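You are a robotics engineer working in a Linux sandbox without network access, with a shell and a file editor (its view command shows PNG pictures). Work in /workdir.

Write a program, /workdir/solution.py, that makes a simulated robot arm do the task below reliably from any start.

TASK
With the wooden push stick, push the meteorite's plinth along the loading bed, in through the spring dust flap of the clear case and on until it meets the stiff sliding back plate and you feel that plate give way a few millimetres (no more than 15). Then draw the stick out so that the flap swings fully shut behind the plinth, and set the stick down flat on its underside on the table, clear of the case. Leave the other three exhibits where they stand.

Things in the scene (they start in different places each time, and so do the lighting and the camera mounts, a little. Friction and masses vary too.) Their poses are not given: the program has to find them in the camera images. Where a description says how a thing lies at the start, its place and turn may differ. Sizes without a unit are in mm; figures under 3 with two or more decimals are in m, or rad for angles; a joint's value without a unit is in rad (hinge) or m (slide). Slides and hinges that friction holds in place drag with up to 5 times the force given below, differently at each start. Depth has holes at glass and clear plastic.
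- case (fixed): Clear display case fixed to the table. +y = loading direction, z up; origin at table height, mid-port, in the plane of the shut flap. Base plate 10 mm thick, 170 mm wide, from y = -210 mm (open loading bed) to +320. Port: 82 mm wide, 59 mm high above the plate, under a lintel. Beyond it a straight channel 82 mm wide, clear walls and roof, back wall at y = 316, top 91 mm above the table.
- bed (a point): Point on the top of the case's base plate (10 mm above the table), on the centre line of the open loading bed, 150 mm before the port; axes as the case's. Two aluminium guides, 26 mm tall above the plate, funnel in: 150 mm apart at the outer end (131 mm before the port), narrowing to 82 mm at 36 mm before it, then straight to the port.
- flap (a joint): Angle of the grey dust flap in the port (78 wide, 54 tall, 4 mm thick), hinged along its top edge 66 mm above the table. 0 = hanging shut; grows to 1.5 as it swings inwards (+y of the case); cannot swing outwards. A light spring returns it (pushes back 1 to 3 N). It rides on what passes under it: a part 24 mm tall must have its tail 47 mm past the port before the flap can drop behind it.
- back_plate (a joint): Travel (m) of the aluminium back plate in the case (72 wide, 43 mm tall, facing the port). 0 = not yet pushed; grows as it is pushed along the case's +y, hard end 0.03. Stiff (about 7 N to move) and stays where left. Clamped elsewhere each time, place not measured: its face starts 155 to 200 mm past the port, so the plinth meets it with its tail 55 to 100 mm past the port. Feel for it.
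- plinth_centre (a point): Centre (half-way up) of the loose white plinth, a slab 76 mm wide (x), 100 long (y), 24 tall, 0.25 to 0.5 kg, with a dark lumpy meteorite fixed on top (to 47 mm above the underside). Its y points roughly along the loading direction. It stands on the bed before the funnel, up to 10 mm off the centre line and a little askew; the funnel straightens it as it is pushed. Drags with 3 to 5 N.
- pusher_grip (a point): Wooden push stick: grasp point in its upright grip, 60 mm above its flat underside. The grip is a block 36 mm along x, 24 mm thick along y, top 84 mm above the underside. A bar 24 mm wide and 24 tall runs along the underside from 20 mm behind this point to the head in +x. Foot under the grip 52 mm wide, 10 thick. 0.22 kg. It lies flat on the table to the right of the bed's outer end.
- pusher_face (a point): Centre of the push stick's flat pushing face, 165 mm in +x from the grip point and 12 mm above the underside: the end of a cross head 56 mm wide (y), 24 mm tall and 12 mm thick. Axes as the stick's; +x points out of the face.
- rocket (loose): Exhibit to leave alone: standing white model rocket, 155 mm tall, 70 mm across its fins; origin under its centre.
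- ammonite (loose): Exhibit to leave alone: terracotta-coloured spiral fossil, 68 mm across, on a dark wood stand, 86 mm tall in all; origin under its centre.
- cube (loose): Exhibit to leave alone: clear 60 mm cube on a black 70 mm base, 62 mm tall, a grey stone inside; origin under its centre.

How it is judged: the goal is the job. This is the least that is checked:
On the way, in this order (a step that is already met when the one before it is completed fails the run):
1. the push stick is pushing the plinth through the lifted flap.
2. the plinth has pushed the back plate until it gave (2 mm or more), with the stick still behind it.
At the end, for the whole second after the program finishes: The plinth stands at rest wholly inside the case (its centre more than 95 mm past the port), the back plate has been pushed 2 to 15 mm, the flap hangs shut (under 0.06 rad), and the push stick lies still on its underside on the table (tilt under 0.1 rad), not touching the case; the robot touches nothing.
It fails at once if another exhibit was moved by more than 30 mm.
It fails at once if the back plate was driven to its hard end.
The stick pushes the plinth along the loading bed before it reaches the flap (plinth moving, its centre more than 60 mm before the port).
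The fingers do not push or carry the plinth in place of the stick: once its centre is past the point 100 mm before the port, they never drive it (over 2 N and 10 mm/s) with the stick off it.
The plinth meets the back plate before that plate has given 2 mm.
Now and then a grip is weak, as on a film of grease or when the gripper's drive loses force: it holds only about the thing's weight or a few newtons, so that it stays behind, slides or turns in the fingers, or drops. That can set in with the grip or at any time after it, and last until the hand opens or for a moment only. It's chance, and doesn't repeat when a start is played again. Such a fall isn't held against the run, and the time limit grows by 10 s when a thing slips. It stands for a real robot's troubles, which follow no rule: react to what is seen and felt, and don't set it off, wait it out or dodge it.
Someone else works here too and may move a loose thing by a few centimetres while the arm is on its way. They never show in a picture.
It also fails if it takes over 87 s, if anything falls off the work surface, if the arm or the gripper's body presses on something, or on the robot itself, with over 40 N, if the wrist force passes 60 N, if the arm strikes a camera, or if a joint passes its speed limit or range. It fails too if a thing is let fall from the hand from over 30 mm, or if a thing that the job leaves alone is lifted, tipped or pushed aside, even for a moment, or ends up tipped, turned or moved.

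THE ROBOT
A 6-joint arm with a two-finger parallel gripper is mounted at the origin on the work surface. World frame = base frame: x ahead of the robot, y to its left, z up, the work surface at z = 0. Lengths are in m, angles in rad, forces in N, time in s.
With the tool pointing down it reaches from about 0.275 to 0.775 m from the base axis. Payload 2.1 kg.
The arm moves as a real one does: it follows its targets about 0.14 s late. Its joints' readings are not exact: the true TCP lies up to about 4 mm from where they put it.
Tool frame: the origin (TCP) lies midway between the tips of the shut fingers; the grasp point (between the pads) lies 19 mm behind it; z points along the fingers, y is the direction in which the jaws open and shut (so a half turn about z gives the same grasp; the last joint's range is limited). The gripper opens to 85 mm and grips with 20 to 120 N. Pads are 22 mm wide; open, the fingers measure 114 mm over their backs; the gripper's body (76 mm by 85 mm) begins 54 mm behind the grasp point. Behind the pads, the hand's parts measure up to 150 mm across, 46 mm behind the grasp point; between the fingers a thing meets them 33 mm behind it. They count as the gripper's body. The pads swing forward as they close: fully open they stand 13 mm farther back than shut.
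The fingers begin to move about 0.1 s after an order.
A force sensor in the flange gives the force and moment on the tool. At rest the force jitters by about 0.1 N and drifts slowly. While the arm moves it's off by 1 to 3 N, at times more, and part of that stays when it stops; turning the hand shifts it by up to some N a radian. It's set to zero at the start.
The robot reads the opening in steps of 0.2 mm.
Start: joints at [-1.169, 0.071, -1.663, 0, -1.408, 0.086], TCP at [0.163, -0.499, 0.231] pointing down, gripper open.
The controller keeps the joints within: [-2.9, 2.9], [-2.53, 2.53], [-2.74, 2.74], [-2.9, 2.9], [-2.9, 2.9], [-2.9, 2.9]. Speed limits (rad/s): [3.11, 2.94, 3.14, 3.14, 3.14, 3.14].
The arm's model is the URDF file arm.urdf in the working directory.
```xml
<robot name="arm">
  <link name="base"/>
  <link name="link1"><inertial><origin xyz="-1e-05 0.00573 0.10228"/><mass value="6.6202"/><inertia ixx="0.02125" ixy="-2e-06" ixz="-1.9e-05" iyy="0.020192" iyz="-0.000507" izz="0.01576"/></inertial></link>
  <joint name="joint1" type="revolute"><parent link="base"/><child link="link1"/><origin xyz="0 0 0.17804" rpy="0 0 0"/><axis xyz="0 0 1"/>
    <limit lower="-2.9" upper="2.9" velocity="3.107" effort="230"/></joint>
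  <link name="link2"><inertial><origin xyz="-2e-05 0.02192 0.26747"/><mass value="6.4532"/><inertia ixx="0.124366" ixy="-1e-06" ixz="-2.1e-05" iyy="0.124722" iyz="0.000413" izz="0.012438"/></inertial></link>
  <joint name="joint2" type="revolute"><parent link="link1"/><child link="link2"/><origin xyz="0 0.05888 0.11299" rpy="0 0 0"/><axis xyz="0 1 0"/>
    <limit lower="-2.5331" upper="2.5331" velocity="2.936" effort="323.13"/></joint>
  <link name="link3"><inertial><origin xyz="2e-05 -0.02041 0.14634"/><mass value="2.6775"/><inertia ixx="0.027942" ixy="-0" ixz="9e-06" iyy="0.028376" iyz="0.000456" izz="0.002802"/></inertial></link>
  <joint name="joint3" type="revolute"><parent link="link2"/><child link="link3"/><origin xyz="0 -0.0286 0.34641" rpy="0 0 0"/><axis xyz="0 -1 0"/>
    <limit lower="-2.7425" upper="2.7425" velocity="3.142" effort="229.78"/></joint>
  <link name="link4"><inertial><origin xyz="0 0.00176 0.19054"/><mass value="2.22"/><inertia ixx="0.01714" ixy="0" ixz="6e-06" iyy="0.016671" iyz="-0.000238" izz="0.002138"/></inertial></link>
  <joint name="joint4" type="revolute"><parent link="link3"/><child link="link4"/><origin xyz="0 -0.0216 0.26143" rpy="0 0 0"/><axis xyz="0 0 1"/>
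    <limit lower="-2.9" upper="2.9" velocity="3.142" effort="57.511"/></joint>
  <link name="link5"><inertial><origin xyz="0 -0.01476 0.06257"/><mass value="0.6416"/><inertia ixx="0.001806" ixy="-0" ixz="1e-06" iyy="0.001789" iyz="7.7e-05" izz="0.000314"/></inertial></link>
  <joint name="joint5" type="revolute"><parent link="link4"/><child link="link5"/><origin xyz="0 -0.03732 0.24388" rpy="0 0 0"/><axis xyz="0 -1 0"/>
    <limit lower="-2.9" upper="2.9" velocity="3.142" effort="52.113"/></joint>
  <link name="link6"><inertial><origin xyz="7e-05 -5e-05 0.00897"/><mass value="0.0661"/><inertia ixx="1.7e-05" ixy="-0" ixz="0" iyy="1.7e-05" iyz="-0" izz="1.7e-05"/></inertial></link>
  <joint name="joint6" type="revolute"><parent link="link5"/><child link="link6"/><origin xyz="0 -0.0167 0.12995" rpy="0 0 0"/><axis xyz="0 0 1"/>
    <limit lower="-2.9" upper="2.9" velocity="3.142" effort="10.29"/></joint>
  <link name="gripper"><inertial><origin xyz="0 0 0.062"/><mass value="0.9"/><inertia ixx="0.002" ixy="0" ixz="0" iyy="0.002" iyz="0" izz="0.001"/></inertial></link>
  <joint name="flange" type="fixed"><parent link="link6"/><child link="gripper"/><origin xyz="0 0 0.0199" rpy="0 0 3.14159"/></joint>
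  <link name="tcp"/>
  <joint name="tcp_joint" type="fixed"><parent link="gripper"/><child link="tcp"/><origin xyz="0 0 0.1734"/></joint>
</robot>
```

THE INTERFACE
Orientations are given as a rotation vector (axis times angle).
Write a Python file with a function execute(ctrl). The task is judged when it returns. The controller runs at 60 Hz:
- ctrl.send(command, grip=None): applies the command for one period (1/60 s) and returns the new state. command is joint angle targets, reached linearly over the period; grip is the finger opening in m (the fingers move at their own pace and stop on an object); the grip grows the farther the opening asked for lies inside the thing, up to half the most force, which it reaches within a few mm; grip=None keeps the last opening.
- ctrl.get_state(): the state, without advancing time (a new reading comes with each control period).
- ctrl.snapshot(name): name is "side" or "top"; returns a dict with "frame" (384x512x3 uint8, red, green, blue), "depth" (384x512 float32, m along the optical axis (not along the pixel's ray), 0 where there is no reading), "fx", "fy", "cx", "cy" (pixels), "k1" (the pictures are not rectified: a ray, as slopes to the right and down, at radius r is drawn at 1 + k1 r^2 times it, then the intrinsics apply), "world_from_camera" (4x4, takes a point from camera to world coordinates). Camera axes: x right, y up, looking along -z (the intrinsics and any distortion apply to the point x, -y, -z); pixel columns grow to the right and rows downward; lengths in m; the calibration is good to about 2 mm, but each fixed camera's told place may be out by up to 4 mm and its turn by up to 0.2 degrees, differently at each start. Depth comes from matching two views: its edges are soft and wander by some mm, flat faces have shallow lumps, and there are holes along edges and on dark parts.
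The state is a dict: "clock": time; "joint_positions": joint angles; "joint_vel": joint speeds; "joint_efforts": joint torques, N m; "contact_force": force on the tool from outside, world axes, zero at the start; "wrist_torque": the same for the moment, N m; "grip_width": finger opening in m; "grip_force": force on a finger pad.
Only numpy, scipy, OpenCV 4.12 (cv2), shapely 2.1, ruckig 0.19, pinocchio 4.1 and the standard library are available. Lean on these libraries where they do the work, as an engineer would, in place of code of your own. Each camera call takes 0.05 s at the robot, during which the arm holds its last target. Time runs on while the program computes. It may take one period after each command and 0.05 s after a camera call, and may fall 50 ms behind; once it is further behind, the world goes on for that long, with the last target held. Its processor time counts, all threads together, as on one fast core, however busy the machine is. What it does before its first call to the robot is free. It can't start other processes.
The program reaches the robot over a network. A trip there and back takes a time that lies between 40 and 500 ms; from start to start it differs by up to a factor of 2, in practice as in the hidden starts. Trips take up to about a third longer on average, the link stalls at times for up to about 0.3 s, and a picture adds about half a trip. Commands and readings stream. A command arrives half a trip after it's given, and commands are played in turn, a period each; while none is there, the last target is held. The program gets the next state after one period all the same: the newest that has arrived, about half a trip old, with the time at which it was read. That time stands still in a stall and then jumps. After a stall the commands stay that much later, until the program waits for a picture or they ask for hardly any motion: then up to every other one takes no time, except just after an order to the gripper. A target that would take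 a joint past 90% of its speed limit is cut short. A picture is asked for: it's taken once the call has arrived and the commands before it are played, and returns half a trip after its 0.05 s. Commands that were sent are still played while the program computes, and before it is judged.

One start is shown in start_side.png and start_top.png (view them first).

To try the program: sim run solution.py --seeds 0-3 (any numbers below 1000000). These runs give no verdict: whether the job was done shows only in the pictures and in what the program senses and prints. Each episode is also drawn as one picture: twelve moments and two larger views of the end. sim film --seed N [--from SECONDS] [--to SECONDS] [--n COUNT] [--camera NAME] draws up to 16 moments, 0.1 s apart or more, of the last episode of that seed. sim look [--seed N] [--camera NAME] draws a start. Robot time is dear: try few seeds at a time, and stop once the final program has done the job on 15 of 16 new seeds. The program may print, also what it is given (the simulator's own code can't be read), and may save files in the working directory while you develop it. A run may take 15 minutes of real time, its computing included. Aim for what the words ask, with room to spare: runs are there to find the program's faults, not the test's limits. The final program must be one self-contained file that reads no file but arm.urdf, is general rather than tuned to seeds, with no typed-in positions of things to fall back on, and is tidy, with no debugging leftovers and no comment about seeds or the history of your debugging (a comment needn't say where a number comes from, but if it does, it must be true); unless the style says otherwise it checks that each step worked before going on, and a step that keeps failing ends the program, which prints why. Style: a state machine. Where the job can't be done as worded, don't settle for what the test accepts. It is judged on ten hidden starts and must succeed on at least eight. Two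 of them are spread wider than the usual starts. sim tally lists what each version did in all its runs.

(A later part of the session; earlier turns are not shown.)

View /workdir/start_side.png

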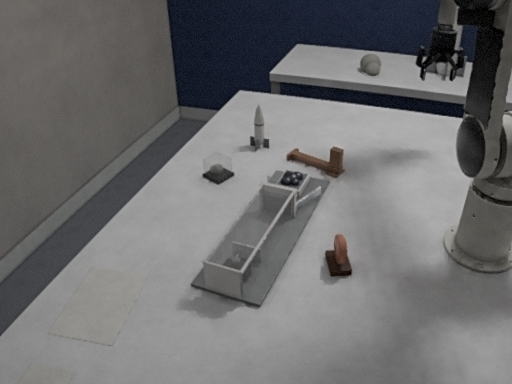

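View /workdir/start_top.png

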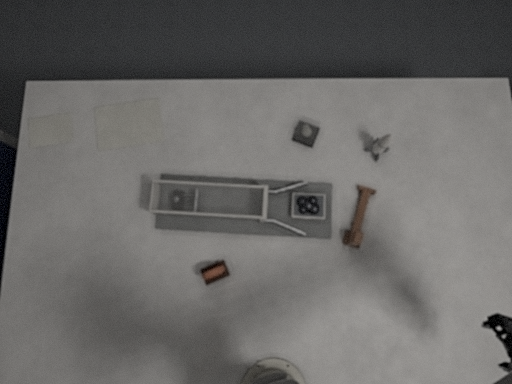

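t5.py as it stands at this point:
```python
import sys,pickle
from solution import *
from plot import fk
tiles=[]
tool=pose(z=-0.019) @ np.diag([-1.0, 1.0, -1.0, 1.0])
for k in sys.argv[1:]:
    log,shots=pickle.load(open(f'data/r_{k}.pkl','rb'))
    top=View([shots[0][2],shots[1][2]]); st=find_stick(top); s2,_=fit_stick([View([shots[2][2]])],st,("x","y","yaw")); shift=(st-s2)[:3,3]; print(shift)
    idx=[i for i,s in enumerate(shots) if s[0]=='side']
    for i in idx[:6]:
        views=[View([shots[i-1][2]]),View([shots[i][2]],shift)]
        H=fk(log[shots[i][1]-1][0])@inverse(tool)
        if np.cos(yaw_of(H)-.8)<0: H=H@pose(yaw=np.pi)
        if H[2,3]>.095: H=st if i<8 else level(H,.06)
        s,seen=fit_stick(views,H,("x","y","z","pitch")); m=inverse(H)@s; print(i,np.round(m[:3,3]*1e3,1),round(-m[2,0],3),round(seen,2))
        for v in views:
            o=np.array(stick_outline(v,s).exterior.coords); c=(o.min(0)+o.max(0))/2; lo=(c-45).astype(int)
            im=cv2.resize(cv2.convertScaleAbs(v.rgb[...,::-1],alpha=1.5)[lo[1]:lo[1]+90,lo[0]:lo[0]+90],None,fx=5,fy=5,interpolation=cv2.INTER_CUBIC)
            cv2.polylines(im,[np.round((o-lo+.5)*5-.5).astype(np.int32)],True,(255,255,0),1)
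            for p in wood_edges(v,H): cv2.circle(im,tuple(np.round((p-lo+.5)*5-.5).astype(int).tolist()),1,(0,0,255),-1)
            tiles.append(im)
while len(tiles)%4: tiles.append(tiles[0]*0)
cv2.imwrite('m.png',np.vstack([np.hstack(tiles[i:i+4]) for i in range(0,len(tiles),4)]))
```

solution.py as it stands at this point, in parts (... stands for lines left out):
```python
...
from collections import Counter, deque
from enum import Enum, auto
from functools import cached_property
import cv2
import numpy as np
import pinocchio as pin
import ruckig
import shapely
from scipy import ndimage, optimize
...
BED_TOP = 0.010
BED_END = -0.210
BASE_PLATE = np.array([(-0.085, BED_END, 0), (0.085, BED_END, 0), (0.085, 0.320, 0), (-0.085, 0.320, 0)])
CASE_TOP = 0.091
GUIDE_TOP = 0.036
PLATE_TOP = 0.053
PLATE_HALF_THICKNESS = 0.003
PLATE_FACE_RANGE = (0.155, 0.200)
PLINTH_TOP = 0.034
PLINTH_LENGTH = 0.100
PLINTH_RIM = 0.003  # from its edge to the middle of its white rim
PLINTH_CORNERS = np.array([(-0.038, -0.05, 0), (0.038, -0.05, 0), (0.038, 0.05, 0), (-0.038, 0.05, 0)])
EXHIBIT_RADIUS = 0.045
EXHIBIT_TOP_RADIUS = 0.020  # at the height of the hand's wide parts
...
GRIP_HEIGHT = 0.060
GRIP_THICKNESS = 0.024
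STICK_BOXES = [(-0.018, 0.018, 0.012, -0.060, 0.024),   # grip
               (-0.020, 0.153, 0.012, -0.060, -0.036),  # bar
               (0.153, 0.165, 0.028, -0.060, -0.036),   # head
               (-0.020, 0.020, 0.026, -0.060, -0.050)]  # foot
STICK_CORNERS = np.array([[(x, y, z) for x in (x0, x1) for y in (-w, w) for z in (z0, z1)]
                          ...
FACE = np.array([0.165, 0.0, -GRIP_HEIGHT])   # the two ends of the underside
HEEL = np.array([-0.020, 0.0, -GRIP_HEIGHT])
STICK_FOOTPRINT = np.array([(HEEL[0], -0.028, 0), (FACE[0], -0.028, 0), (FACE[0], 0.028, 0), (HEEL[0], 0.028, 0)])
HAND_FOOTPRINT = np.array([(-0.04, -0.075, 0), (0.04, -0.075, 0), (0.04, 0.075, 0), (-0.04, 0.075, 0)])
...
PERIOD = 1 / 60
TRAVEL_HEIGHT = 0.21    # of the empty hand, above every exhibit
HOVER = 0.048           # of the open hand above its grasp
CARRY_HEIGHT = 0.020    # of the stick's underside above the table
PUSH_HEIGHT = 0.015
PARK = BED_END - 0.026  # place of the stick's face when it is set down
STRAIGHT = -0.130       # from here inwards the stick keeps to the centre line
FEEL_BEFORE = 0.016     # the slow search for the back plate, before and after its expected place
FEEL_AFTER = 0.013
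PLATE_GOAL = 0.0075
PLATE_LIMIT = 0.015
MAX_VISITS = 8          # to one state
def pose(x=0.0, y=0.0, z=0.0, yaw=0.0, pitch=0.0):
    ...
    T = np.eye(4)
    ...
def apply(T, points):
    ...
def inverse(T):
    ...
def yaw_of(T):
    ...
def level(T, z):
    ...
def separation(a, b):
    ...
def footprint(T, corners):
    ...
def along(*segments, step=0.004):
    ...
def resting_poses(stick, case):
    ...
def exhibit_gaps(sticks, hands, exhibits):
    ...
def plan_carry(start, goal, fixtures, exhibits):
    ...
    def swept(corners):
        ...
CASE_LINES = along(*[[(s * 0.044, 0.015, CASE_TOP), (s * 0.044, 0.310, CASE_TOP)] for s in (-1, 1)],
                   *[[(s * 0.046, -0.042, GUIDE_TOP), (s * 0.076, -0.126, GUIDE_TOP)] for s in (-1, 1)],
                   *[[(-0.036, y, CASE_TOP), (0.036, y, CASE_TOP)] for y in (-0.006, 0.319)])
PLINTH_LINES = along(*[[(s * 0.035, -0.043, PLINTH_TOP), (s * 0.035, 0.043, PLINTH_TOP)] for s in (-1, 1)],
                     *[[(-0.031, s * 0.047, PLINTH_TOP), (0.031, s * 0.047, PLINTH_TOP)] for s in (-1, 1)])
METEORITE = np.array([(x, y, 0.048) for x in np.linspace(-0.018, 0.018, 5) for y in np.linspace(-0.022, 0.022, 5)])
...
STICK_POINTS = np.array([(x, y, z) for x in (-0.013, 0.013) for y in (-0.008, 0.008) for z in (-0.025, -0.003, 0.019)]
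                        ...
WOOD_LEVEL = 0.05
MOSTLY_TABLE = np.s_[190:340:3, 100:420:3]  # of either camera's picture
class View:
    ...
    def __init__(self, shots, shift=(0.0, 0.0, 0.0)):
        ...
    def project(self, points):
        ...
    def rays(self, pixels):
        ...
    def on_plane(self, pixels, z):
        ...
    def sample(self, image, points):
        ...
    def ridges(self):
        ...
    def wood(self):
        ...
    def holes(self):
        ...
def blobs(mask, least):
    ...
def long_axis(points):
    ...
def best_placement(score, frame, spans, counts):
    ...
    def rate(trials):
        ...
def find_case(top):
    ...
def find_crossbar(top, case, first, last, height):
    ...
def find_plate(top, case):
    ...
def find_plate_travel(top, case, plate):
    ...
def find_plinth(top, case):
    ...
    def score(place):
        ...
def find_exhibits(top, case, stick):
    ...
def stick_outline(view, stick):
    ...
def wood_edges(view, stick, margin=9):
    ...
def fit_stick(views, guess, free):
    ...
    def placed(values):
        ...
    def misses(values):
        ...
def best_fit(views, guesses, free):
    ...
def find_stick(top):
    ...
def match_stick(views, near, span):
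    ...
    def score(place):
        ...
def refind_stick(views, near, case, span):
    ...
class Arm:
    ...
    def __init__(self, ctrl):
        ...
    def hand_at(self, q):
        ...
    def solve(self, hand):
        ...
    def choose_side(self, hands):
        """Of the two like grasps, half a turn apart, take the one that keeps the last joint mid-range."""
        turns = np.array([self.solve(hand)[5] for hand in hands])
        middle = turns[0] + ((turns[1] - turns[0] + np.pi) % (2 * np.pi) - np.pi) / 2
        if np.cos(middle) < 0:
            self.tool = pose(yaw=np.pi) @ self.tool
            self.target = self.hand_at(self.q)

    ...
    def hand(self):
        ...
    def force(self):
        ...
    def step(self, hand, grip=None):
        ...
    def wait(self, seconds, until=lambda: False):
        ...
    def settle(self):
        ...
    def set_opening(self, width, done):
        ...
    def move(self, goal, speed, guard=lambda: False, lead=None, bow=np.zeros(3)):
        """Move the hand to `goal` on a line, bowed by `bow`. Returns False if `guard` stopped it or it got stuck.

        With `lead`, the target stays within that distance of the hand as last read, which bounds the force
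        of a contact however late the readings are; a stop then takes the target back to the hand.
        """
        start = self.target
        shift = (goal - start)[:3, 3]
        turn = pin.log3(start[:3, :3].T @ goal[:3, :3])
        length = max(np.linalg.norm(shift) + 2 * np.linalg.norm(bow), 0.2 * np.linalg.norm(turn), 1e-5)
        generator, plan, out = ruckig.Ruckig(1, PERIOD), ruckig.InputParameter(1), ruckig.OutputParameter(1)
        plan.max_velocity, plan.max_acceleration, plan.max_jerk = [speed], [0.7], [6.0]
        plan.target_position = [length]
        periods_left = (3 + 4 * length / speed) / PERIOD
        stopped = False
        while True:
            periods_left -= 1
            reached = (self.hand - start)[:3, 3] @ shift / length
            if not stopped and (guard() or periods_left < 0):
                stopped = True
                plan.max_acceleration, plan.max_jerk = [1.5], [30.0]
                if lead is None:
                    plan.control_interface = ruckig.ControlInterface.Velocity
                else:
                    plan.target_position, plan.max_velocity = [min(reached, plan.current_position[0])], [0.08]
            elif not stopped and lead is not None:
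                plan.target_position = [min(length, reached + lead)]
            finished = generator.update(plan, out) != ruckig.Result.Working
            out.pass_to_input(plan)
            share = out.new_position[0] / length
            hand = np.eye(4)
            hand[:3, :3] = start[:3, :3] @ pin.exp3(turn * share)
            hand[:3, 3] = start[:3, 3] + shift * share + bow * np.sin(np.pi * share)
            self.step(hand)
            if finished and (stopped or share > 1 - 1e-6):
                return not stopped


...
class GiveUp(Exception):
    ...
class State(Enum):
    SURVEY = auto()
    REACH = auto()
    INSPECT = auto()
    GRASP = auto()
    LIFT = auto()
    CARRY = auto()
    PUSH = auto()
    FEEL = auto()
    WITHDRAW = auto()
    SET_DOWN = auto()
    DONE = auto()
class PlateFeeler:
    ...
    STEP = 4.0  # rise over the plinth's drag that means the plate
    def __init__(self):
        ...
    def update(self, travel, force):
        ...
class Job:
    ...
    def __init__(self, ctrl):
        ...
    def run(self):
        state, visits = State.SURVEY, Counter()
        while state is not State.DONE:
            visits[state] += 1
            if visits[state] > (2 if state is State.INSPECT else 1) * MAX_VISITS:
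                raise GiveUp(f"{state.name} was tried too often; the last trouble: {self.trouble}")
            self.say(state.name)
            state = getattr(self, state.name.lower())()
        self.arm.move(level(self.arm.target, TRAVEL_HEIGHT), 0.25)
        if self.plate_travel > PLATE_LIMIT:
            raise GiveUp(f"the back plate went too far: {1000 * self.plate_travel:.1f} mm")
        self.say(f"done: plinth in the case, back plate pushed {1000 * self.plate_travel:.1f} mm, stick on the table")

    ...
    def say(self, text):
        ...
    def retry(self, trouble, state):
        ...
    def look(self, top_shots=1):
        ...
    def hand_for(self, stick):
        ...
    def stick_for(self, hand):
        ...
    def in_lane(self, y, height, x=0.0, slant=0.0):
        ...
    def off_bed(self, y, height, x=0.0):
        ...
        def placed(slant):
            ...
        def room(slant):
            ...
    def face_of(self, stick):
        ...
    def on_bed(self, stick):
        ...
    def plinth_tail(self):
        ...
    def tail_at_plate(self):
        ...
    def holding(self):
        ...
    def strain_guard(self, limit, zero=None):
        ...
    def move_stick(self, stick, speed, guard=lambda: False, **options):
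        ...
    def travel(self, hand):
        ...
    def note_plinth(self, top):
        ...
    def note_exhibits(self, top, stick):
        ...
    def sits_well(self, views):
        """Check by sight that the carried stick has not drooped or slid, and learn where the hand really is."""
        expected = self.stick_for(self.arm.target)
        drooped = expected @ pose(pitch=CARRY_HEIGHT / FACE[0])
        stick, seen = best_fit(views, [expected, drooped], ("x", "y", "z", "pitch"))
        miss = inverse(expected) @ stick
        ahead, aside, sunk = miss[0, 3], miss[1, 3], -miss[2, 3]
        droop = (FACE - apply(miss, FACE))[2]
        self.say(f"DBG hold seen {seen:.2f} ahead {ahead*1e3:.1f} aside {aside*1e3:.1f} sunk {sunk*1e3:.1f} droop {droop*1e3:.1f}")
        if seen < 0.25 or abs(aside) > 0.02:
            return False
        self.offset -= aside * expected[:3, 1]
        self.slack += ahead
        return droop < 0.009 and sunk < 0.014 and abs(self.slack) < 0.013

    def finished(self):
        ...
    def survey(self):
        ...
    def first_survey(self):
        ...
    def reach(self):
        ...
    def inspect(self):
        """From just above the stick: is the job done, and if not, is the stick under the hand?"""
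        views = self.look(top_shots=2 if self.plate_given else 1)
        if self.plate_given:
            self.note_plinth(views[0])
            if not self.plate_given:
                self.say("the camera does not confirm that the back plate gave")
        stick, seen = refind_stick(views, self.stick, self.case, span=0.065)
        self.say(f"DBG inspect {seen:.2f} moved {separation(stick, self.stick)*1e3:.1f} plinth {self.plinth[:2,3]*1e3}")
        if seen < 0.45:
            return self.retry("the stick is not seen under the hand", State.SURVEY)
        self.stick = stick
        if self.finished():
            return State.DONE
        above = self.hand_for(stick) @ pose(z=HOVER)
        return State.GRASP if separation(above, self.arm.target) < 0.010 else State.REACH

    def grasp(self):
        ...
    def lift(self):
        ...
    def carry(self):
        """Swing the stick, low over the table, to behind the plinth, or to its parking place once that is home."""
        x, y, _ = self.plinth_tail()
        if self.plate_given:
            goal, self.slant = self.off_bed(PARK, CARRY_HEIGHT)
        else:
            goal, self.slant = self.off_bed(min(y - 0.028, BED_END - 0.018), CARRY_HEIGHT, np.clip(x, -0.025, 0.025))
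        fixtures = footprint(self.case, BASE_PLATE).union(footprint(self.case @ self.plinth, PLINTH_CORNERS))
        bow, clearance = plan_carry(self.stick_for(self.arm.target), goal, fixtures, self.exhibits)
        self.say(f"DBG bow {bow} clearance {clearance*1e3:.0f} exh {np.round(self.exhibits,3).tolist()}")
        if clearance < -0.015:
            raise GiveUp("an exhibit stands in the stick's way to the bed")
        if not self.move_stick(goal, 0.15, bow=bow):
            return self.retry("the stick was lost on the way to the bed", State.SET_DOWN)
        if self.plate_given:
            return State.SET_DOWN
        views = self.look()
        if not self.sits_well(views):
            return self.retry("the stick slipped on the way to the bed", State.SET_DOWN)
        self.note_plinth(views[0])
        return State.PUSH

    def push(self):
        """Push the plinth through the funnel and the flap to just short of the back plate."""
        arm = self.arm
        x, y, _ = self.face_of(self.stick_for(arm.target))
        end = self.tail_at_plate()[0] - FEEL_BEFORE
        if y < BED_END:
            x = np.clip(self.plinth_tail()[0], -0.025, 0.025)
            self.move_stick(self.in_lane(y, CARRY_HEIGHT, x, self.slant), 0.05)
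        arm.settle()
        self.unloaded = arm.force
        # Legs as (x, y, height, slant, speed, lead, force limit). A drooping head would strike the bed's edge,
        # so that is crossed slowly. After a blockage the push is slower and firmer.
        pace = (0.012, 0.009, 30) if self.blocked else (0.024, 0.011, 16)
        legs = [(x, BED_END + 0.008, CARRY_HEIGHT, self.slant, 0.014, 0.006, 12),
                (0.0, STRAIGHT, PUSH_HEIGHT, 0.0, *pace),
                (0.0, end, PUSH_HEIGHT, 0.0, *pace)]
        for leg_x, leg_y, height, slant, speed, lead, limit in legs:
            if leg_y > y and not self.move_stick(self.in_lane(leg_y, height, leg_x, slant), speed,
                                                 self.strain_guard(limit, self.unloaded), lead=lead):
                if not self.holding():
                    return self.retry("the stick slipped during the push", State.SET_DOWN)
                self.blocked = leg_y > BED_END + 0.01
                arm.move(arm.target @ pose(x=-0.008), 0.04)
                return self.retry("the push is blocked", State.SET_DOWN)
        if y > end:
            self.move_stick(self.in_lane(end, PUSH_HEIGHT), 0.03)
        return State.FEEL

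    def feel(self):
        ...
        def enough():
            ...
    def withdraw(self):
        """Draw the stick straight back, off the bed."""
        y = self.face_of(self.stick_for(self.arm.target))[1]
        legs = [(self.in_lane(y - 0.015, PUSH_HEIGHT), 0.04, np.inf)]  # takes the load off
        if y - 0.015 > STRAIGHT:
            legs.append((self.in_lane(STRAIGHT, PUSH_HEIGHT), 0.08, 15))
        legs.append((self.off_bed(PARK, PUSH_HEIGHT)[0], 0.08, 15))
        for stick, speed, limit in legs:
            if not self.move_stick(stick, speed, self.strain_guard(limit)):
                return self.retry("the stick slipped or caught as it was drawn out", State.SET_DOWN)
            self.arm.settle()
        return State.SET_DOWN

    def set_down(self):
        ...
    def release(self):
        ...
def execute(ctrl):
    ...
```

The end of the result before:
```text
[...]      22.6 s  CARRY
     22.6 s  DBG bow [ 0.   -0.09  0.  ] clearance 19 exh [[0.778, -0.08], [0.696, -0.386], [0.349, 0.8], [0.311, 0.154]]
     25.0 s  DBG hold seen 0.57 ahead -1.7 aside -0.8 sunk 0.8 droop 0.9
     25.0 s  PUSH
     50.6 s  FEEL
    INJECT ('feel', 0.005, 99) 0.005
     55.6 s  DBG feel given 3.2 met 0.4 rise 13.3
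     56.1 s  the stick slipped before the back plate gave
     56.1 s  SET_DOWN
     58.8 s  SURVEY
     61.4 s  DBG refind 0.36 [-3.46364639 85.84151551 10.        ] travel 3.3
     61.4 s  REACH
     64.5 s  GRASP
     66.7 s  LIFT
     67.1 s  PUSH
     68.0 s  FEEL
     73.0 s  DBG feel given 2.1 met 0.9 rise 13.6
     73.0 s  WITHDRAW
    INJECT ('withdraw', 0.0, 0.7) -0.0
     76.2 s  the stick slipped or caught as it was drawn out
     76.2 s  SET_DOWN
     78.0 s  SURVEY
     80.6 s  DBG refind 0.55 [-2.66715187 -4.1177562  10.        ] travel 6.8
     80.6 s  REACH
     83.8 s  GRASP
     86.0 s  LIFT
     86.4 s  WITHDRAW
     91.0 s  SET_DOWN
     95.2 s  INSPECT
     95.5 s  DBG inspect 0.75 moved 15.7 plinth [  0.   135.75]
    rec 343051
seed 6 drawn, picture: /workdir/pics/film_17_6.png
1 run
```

```bash
cd /workdir; python3 t5.py 343051; python3 plot.py 343051 6 18
```

View /workdir/m.png

View /workdir/p.png

```text
[0.00113213 0.00019662 0.        ]
2 [0.  0.1 0.2] 0.0 0.93
4 [0.7 2.1 0.8] -0.009 0.73
6 [ 0.4 -1.2 -0.8] -0.006 0.59
8 [-2.5  0.5 -4.9] -0.036 0.54
10 [-2.1  0.3 -1.9] 0.048 0.54
12 [-0.6  0.9  0.2] -0.005 0.62
```

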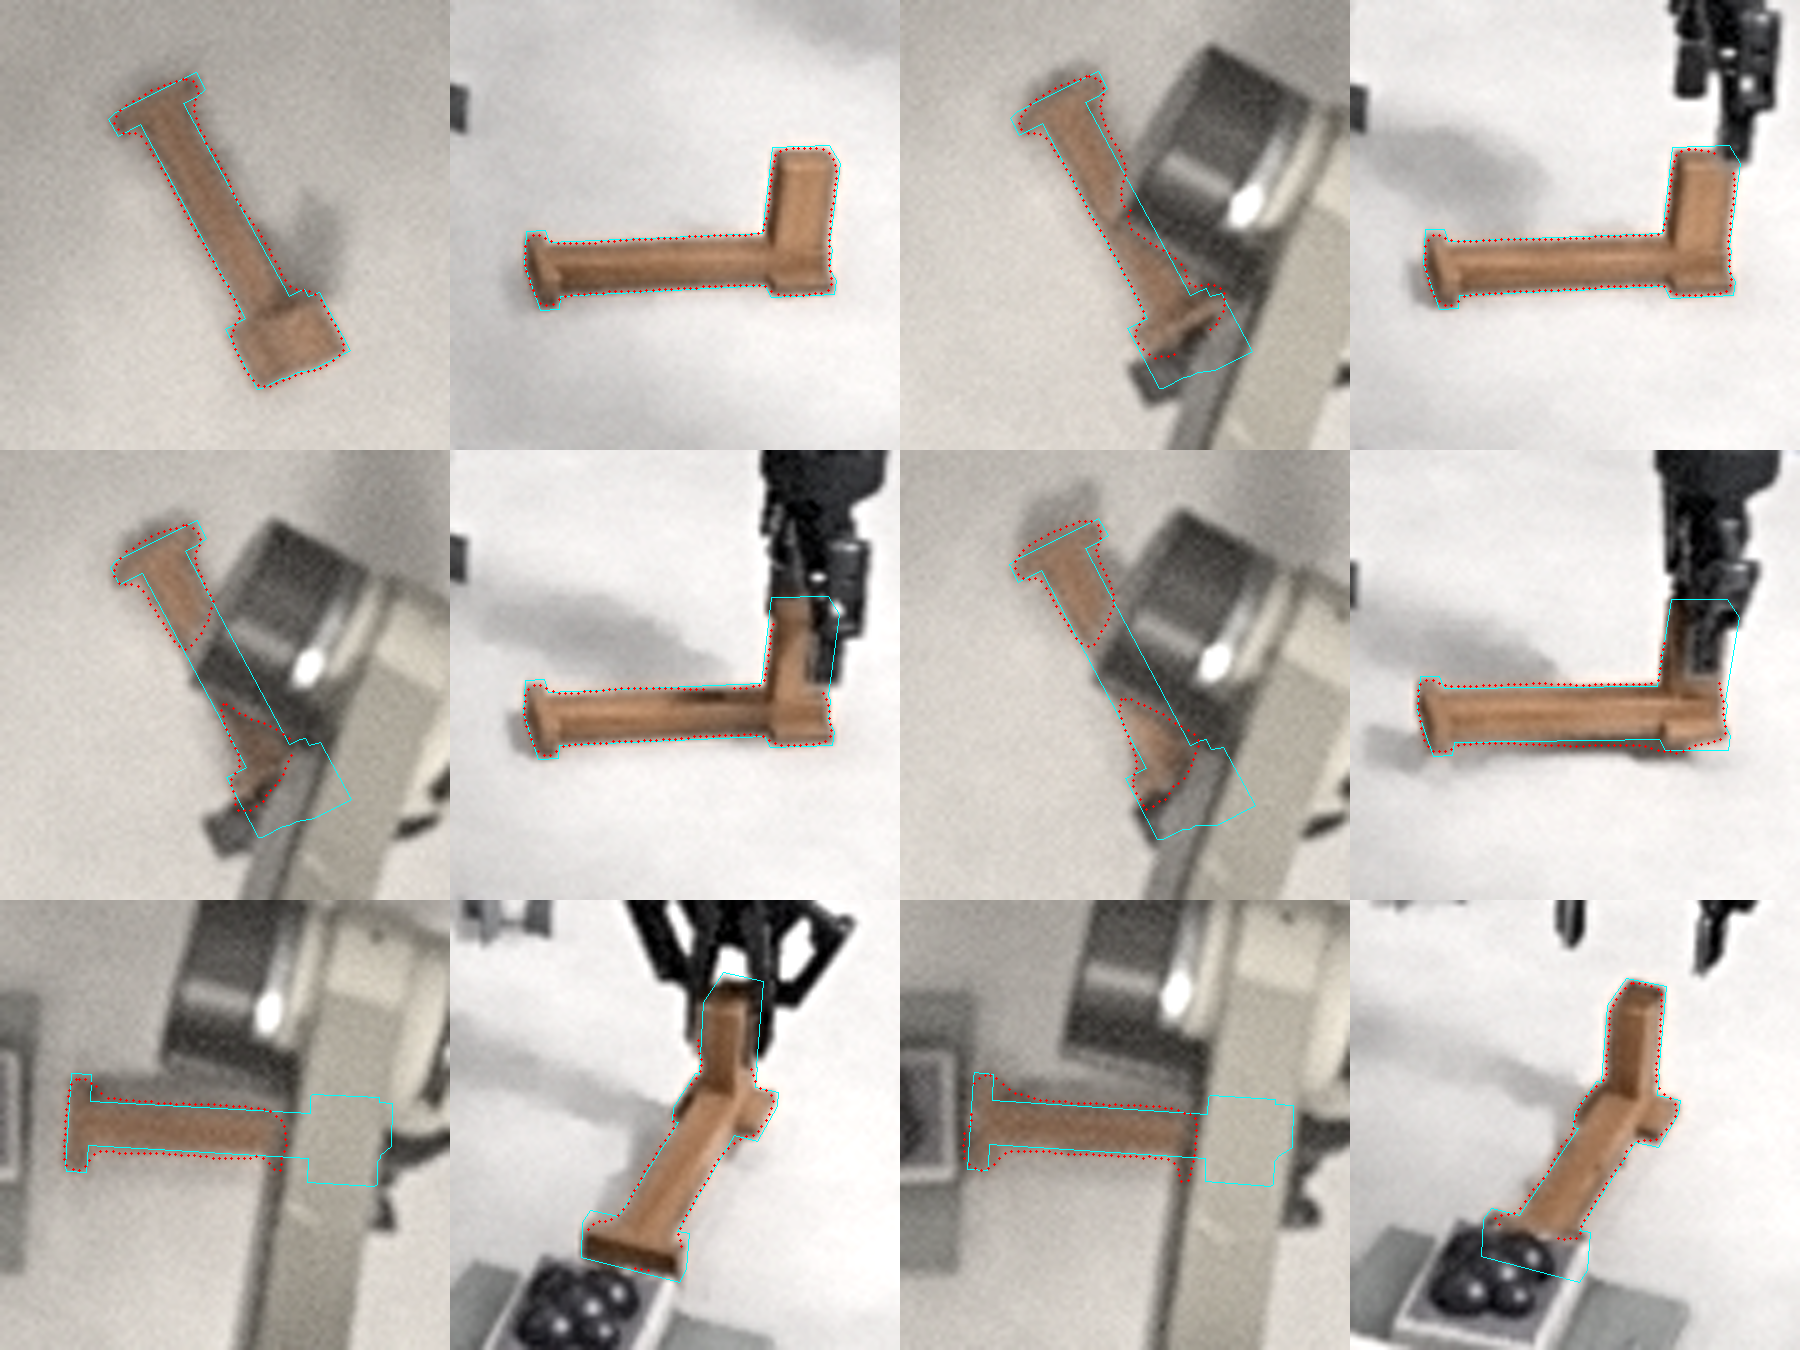

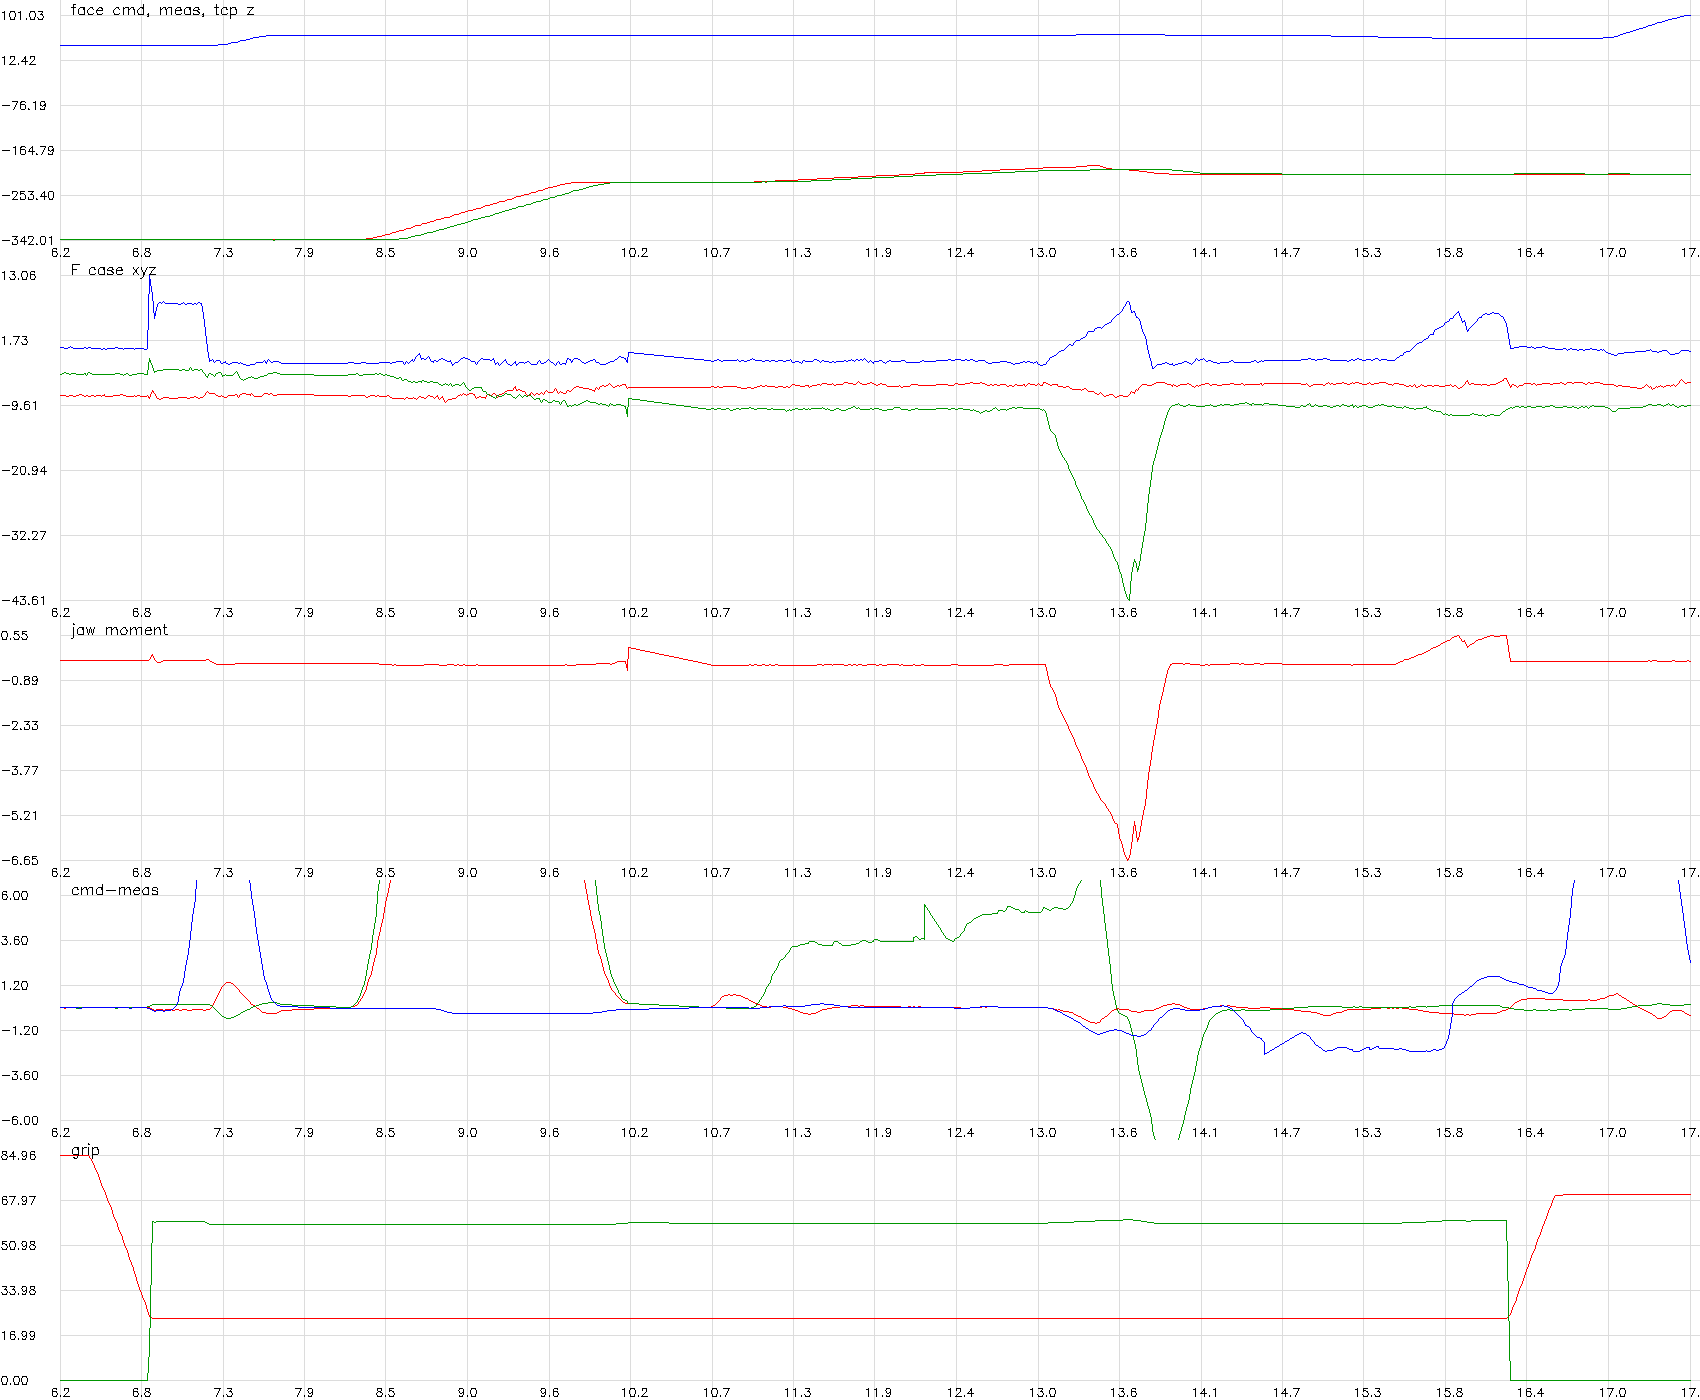

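```bash
cd /workdir; python3 - <<'E'
s=open('solution.py').read()
def rep(a,b):
    global s
    assert s.count(a)==1,(s.count(a),a); s=s.replace(a,b)
rep("droop < 0.009 and","droop < 0.0065 and")
rep("(x, BED_END + 0.008, CARRY_HEIGHT, self.slant","(x, BED_END + 0.016, CARRY_HEIGHT, self.slant")
rep("self.blocked = leg_y > BED_END + 0.01\n","self.blocked = self.face_of(self.stick_for(arm.hand))[1] > BED_END + 0.016\n")
rep("pace = (0.012, 0.009, 30)","pace = (0.016, 0.009, 28)")
rep("        self.arm.move(level(self.arm.target, TRAVEL_HEIGHT), 0.25)\n","")
rep('''        """Of the two like grasps, half a turn apart, take the one that keeps the last joint mid-range."""
        turns = np.array([self.solve(hand)[5] for hand in hands])
        middle = turns[0] + ((turns[1] - turns[0] + np.pi) % (2 * np.pi) - np.pi) / 2
        if np.cos(middle) < 0:
''','''        """Change to the like grasp, half a turn away, if these poses take the last joint near the end of its range."""
        if max(abs(self.solve(hand)[5]) for hand in hands) > 2.65:
''')
rep("0.2 * np.linalg.norm(turn)","0.3 * np.linalg.norm(turn)")
rep("self.move_stick(goal, 0.15, bow=bow)","self.move_stick(goal, 0.19, bow=bow)")
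rep("reached = (self.hand - start)[:3, 3] @ shift / length","reached = length * ((self.hand - start)[:3, 3] @ shift) / max(shift @ shift, 1e-10)")
rep('''        if seen < 0.45:
''','''        as_expected = separation(stick, level(self.stick, GRIP_HEIGHT)) < 0.008
        if seen < (0.3 if as_expected else 0.45):
''')
rep('''        legs = [(self.in_lane(y - 0.015, PUSH_HEIGHT), 0.04, np.inf)]  # takes the load off
        if y - 0.015 > STRAIGHT:
            legs.append((self.in_lane(STRAIGHT, PUSH_HEIGHT), 0.08, 15))
        legs.append((self.off_bed(PARK, PUSH_HEIGHT)[0], 0.08, 15))
''','''        parked, slant = self.off_bed(PARK, PUSH_HEIGHT)
        legs = [(self.in_lane(y - 0.015, PUSH_HEIGHT), 0.04, np.inf)]  # takes the load off
        if slant and y - 0.015 > STRAIGHT:
            legs.append((self.in_lane(STRAIGHT, PUSH_HEIGHT), 0.08, 15))
        legs.append((parked, 0.08, 15))
''')
open('solution.py','w').write(s)
E
(sed -e 's/> 2.65:/> 0:/' -e 's/slant = max((0.0, -0.1.*/slant = -0.3/' solution.py; cat rec.py) > dev.py; sim run dev.py --seeds 7 | grep -v "DBG bar"
cat solution.py rec.py > dev.py; sim run dev.py --seeds 8-11 | grep -v "DBG bar"
```

```text
seed 7: ran (81.22 s, 0.29 s of it while the program computed)
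  peaks (forces smoothed over 0.04 s; joint_speed as a share of its limit): {'wrist_N': 31.5, 'joint_speed': 0.24}
  printed:
      0.0 s  SURVEY
      0.2 s  DBG plate 0.19425000000000003 exh [[0.806, -0.108], [0.697, -0.295], [0.3, 0.17]]
      0.2 s  REACH
      4.0 s  INSPECT
      4.2 s  DBG inspect 0.48 moved 0.7 plinth [   5.73552328 -144.64570335]
      4.2 s  GRASP
      6.4 s  DBG down 0.55 moved 1.2
      7.8 s  LIFT
      8.6 s  DBG hold seen 0.39 ahead 0.8 aside -10.5 sunk 9.3 droop 6.8
      8.6 s  the stick slipped as it was lifted
      8.6 s  SET_DOWN
     14.5 s  INSPECT
     14.8 s  DBG inspect 0.48 moved 22.4 plinth [   5.73552328 -144.64570335]
     14.8 s  REACH
     15.8 s  INSPECT
     16.0 s  DBG inspect 0.47 moved 0.2 plinth [   5.73552328 -144.64570335]
     16.0 s  GRASP
     18.2 s  DBG down 0.48 moved 0.9
     19.6 s  LIFT
     20.4 s  DBG hold seen 0.45 ahead 0.0 aside -5.2 sunk 12.9 droop 6.9
     20.4 s  the stick slipped as it was lifted
     20.4 s  SET_DOWN
     25.9 s  INSPECT
     26.1 s  DBG inspect 0.48 moved 25.6 plinth [   5.73552328 -144.64570335]
     26.1 s  REACH
     27.2 s  INSPECT
     27.5 s  DBG inspect 0.54 moved 0.9 plinth [   5.73552328 -144.64570335]
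     27.5 s  GRASP
     29.7 s  DBG down 0.53 moved 1.3
     31.1 s  LIFT
     31.9 s  DBG hold seen 0.47 ahead -2.2 aside 20.1 sunk 2.9 droop 16.5
     31.9 s  the stick slipped as it was lifted
     31.9 s  SET_DOWN
     37.2 s  INSPECT
     37.4 s  DBG inspect 0.54 moved 25.8 plinth [   5.73552328 -144.64570335]
     37.4 s  REACH
     38.5 s  INSPECT
     38.7 s  DBG inspect 0.56 moved 0.5 plinth [   5.73552328 -144.64570335]
     38.7 s  GRASP
     40.9 s  DBG down 0.54 moved 0.8
     42.3 s  LIFT
     43.1 s  DBG hold seen 0.51 ahead -1.3 aside 6.9 sunk 8.2 droop 0.7
     43.1 s  CARRY
     43.1 s  DBG bow [ 0.   -0.03  0.  ] clearance 18 exh [[0.806, -0.108], [0.695, -0.296], [0.303, 0.172]]
     46.2 s  DBG hold seen 0.50 ahead 8.4 aside -1.0 sunk 4.7 droop -2.2
     46.2 s  PUSH
     63.4 s  FEEL
     68.1 s  DBG feel given 5.3 met -3.9 rise 10.5
     68.1 s  WITHDRAW
     74.4 s  SET_DOWN
     78.6 s  INSPECT
     78.8 s  DBG inspect 0.69 moved 15.8 plinth [  0.   144.25]
     78.8 s  done: plinth in the case, back plate pushed 5.5 mm, stick on the table
    rec 304159
seed 7 drawn, picture: /workdir/pics/film_18_7.png
1 run
seed 8: ran (17.68 s, 0.17 s of it while the program computed)
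  peaks (forces smoothed over 0.04 s; joint_speed as a share of its limit): {'wrist_N': 24.69, 'joint_speed': 0.57}; upsets: ['pusher was moved 16 mm at 3.9 s']
  printed:
      0.0 s  SURVEY
      0.2 s  DBG plate 0.17400000000000002 exh [[0.951, -0.265], [0.884, -0.24], [0.712, -0.296], [0.349, 0.185]]
      0.2 s  REACH
      4.2 s  INSPECT
      4.4 s  DBG inspect 0.88 moved 16.8 plinth [  -8.75665155 -143.95829625]
      4.4 s  REACH
      5.5 s  INSPECT
      5.8 s  DBG inspect 0.77 moved 1.8 plinth [  -8.75665155 -143.95829625]
      5.8 s  GRASP
      8.0 s  DBG down 0.66 moved 0.3
      9.4 s  LIFT
     10.2 s  DBG hold seen 0.63 ahead -1.5 aside -1.4 sunk 0.4 droop -2.3
     10.2 s  CARRY
     10.2 s  DBG bow [-0.12 -0.12  0.  ] clearance -20 exh [[0.951, -0.265], [0.884, -0.24], [0.71, -0.293], [0.351, 0.185]]
     10.2 s  giving up: an exhibit stands in the stick's way to the bed
    rec 334883
seed 9: ran (46.2 s, 0.27 s of it while the program computed)
  peaks (forces smoothed over 0.04 s; joint_speed as a share of its limit): {'wrist_N': 13.78, 'joint_speed': 0.55}; upsets: ['pusher was moved 22 mm at 3.4 s']
  printed:
      0.0 s  SURVEY
      0.2 s  DBG plate 0.19625000000000004 exh [[0.855, -0.101], [0.738, -0.326], [0.32, 0.231]]
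      0.2 s  REACH
      3.9 s  INSPECT
      4.2 s  DBG inspect 0.60 moved 21.7 plinth [ -10.06538793 -145.77720388]
      4.2 s  REACH
      5.1 s  INSPECT
      5.4 s  DBG inspect 0.65 moved 0.7 plinth [ -10.06538793 -145.77720388]
      5.4 s  GRASP
      7.3 s  DBG down 0.55 moved 1.1
      8.5 s  LIFT
      9.3 s  DBG hold seen 0.55 ahead 0.8 aside 6.2 sunk 3.9 droop 0.0
      9.3 s  CARRY
      9.3 s  DBG bow [ 0.   -0.06  0.  ] clearance 15 exh [[0.855, -0.101], [0.741, -0.325], [0.32, 0.229]]
     12.7 s  DBG hold seen 0.62 ahead -7.2 aside -8.5 sunk 13.5 droop 2.8
     12.7 s  PUSH
     30.5 s  FEEL
     34.1 s  DBG feel given 5.3 met -10.1 rise 13.2
     34.1 s  WITHDRAW
     40.3 s  SET_DOWN
     43.8 s  INSPECT
     44.1 s  DBG inspect 0.73 moved 17.5 plinth [  0.   146.25]
     44.1 s  done: plinth in the case, back plate pushed 5.3 mm, stick on the table
    rec 313511
seed 10: ran (42.8 s, 0.24 s of it while the program computed)
  peaks (forces smoothed over 0.04 s; joint_speed as a share of its limit): {'wrist_N': 20.49, 'joint_speed': 0.53}
  printed:
      0.0 s  SURVEY
      0.2 s  DBG plate 0.1615 exh [[0.788, -0.14], [0.728, -0.3], [0.31, 0.197]]
      0.2 s  REACH
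      4.2 s  INSPECT
      4.5 s  DBG inspect 0.64 moved 1.1 plinth [  -1.66389047 -134.76513867]
      4.5 s  GRASP
      6.9 s  DBG down 0.54 moved 1.1
      8.1 s  LIFT
      8.9 s  DBG hold seen 0.50 ahead 2.7 aside 4.6 sunk 2.5 droop 2.9
      8.9 s  CARRY
      8.9 s  DBG bow [ 0.   -0.03  0.  ] clearance 18 exh [[0.788, -0.14], [0.73, -0.3], [0.309, 0.2]]
     12.5 s  DBG hold seen 0.60 ahead -1.5 aside -0.8 sunk 6.2 droop -0.4
     12.5 s  PUSH
     26.5 s  FEEL
     31.4 s  DBG feel given 5.3 met -3.4 rise 12.5
     31.4 s  WITHDRAW
     36.5 s  SET_DOWN
     40.5 s  INSPECT
     40.7 s  DBG inspect 0.78 moved 15.3 plinth [  0.  111.5]
     40.7 s  done: plinth in the case, back plate pushed 6.0 mm, stick on the table
    rec 341139
seed 11: ran (45.95 s, 0.34 s of it while the program computed)
  peaks (forces smoothed over 0.04 s; joint_speed as a share of its limit): {'wrist_N': 26.84, 'joint_speed': 0.54}
  printed:
      0.0 s  SURVEY
      0.2 s  DBG plate 0.19775000000000004 exh [[0.951, -0.46], [0.781, -0.125], [0.676, -0.363], [0.429, 0.801], [0.317, 0.14]]
      0.2 s  REACH
      4.2 s  INSPECT
      4.5 s  DBG inspect 0.85 moved 0.7 plinth [   9.00907617 -141.10930588]
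      4.5 s  GRASP
      6.7 s  DBG down 0.75 moved 1.4
      8.1 s  LIFT
      8.9 s  DBG hold seen 0.73 ahead 0.1 aside -0.1 sunk 2.9 droop 2.9
      8.9 s  CARRY
      8.9 s  DBG bow [0. 0. 0.] clearance 18 exh [[0.951, -0.46], [0.781, -0.125], [0.675, -0.363], [0.429, 0.801], [0.322, 0.139]]
     12.1 s  DBG hold seen 0.55 ahead -1.6 aside -0.3 sunk 2.2 droop -4.3
     12.1 s  PUSH
     28.0 s  FEEL
     33.4 s  DBG feel given 5.3 met 0.7 rise 8.0
     33.4 s  WITHDRAW
     39.0 s  SET_DOWN
     43.4 s  INSPECT
     43.6 s  DBG inspect 0.65 moved 15.0 plinth [  0.   147.75]
     43.6 s  done: plinth in the case, back plate pushed 6.5 mm, stick on the table
    rec 312464
seed 8 drawn, picture: /workdir/pics/film_22_8.png
seed 9 drawn, picture: /workdir/pics/film_22_9.png
seed 10 drawn, picture: /workdir/pics/film_22_10.png
seed 11 drawn, picture: /workdir/pics/film_22_11.png
4 run
```

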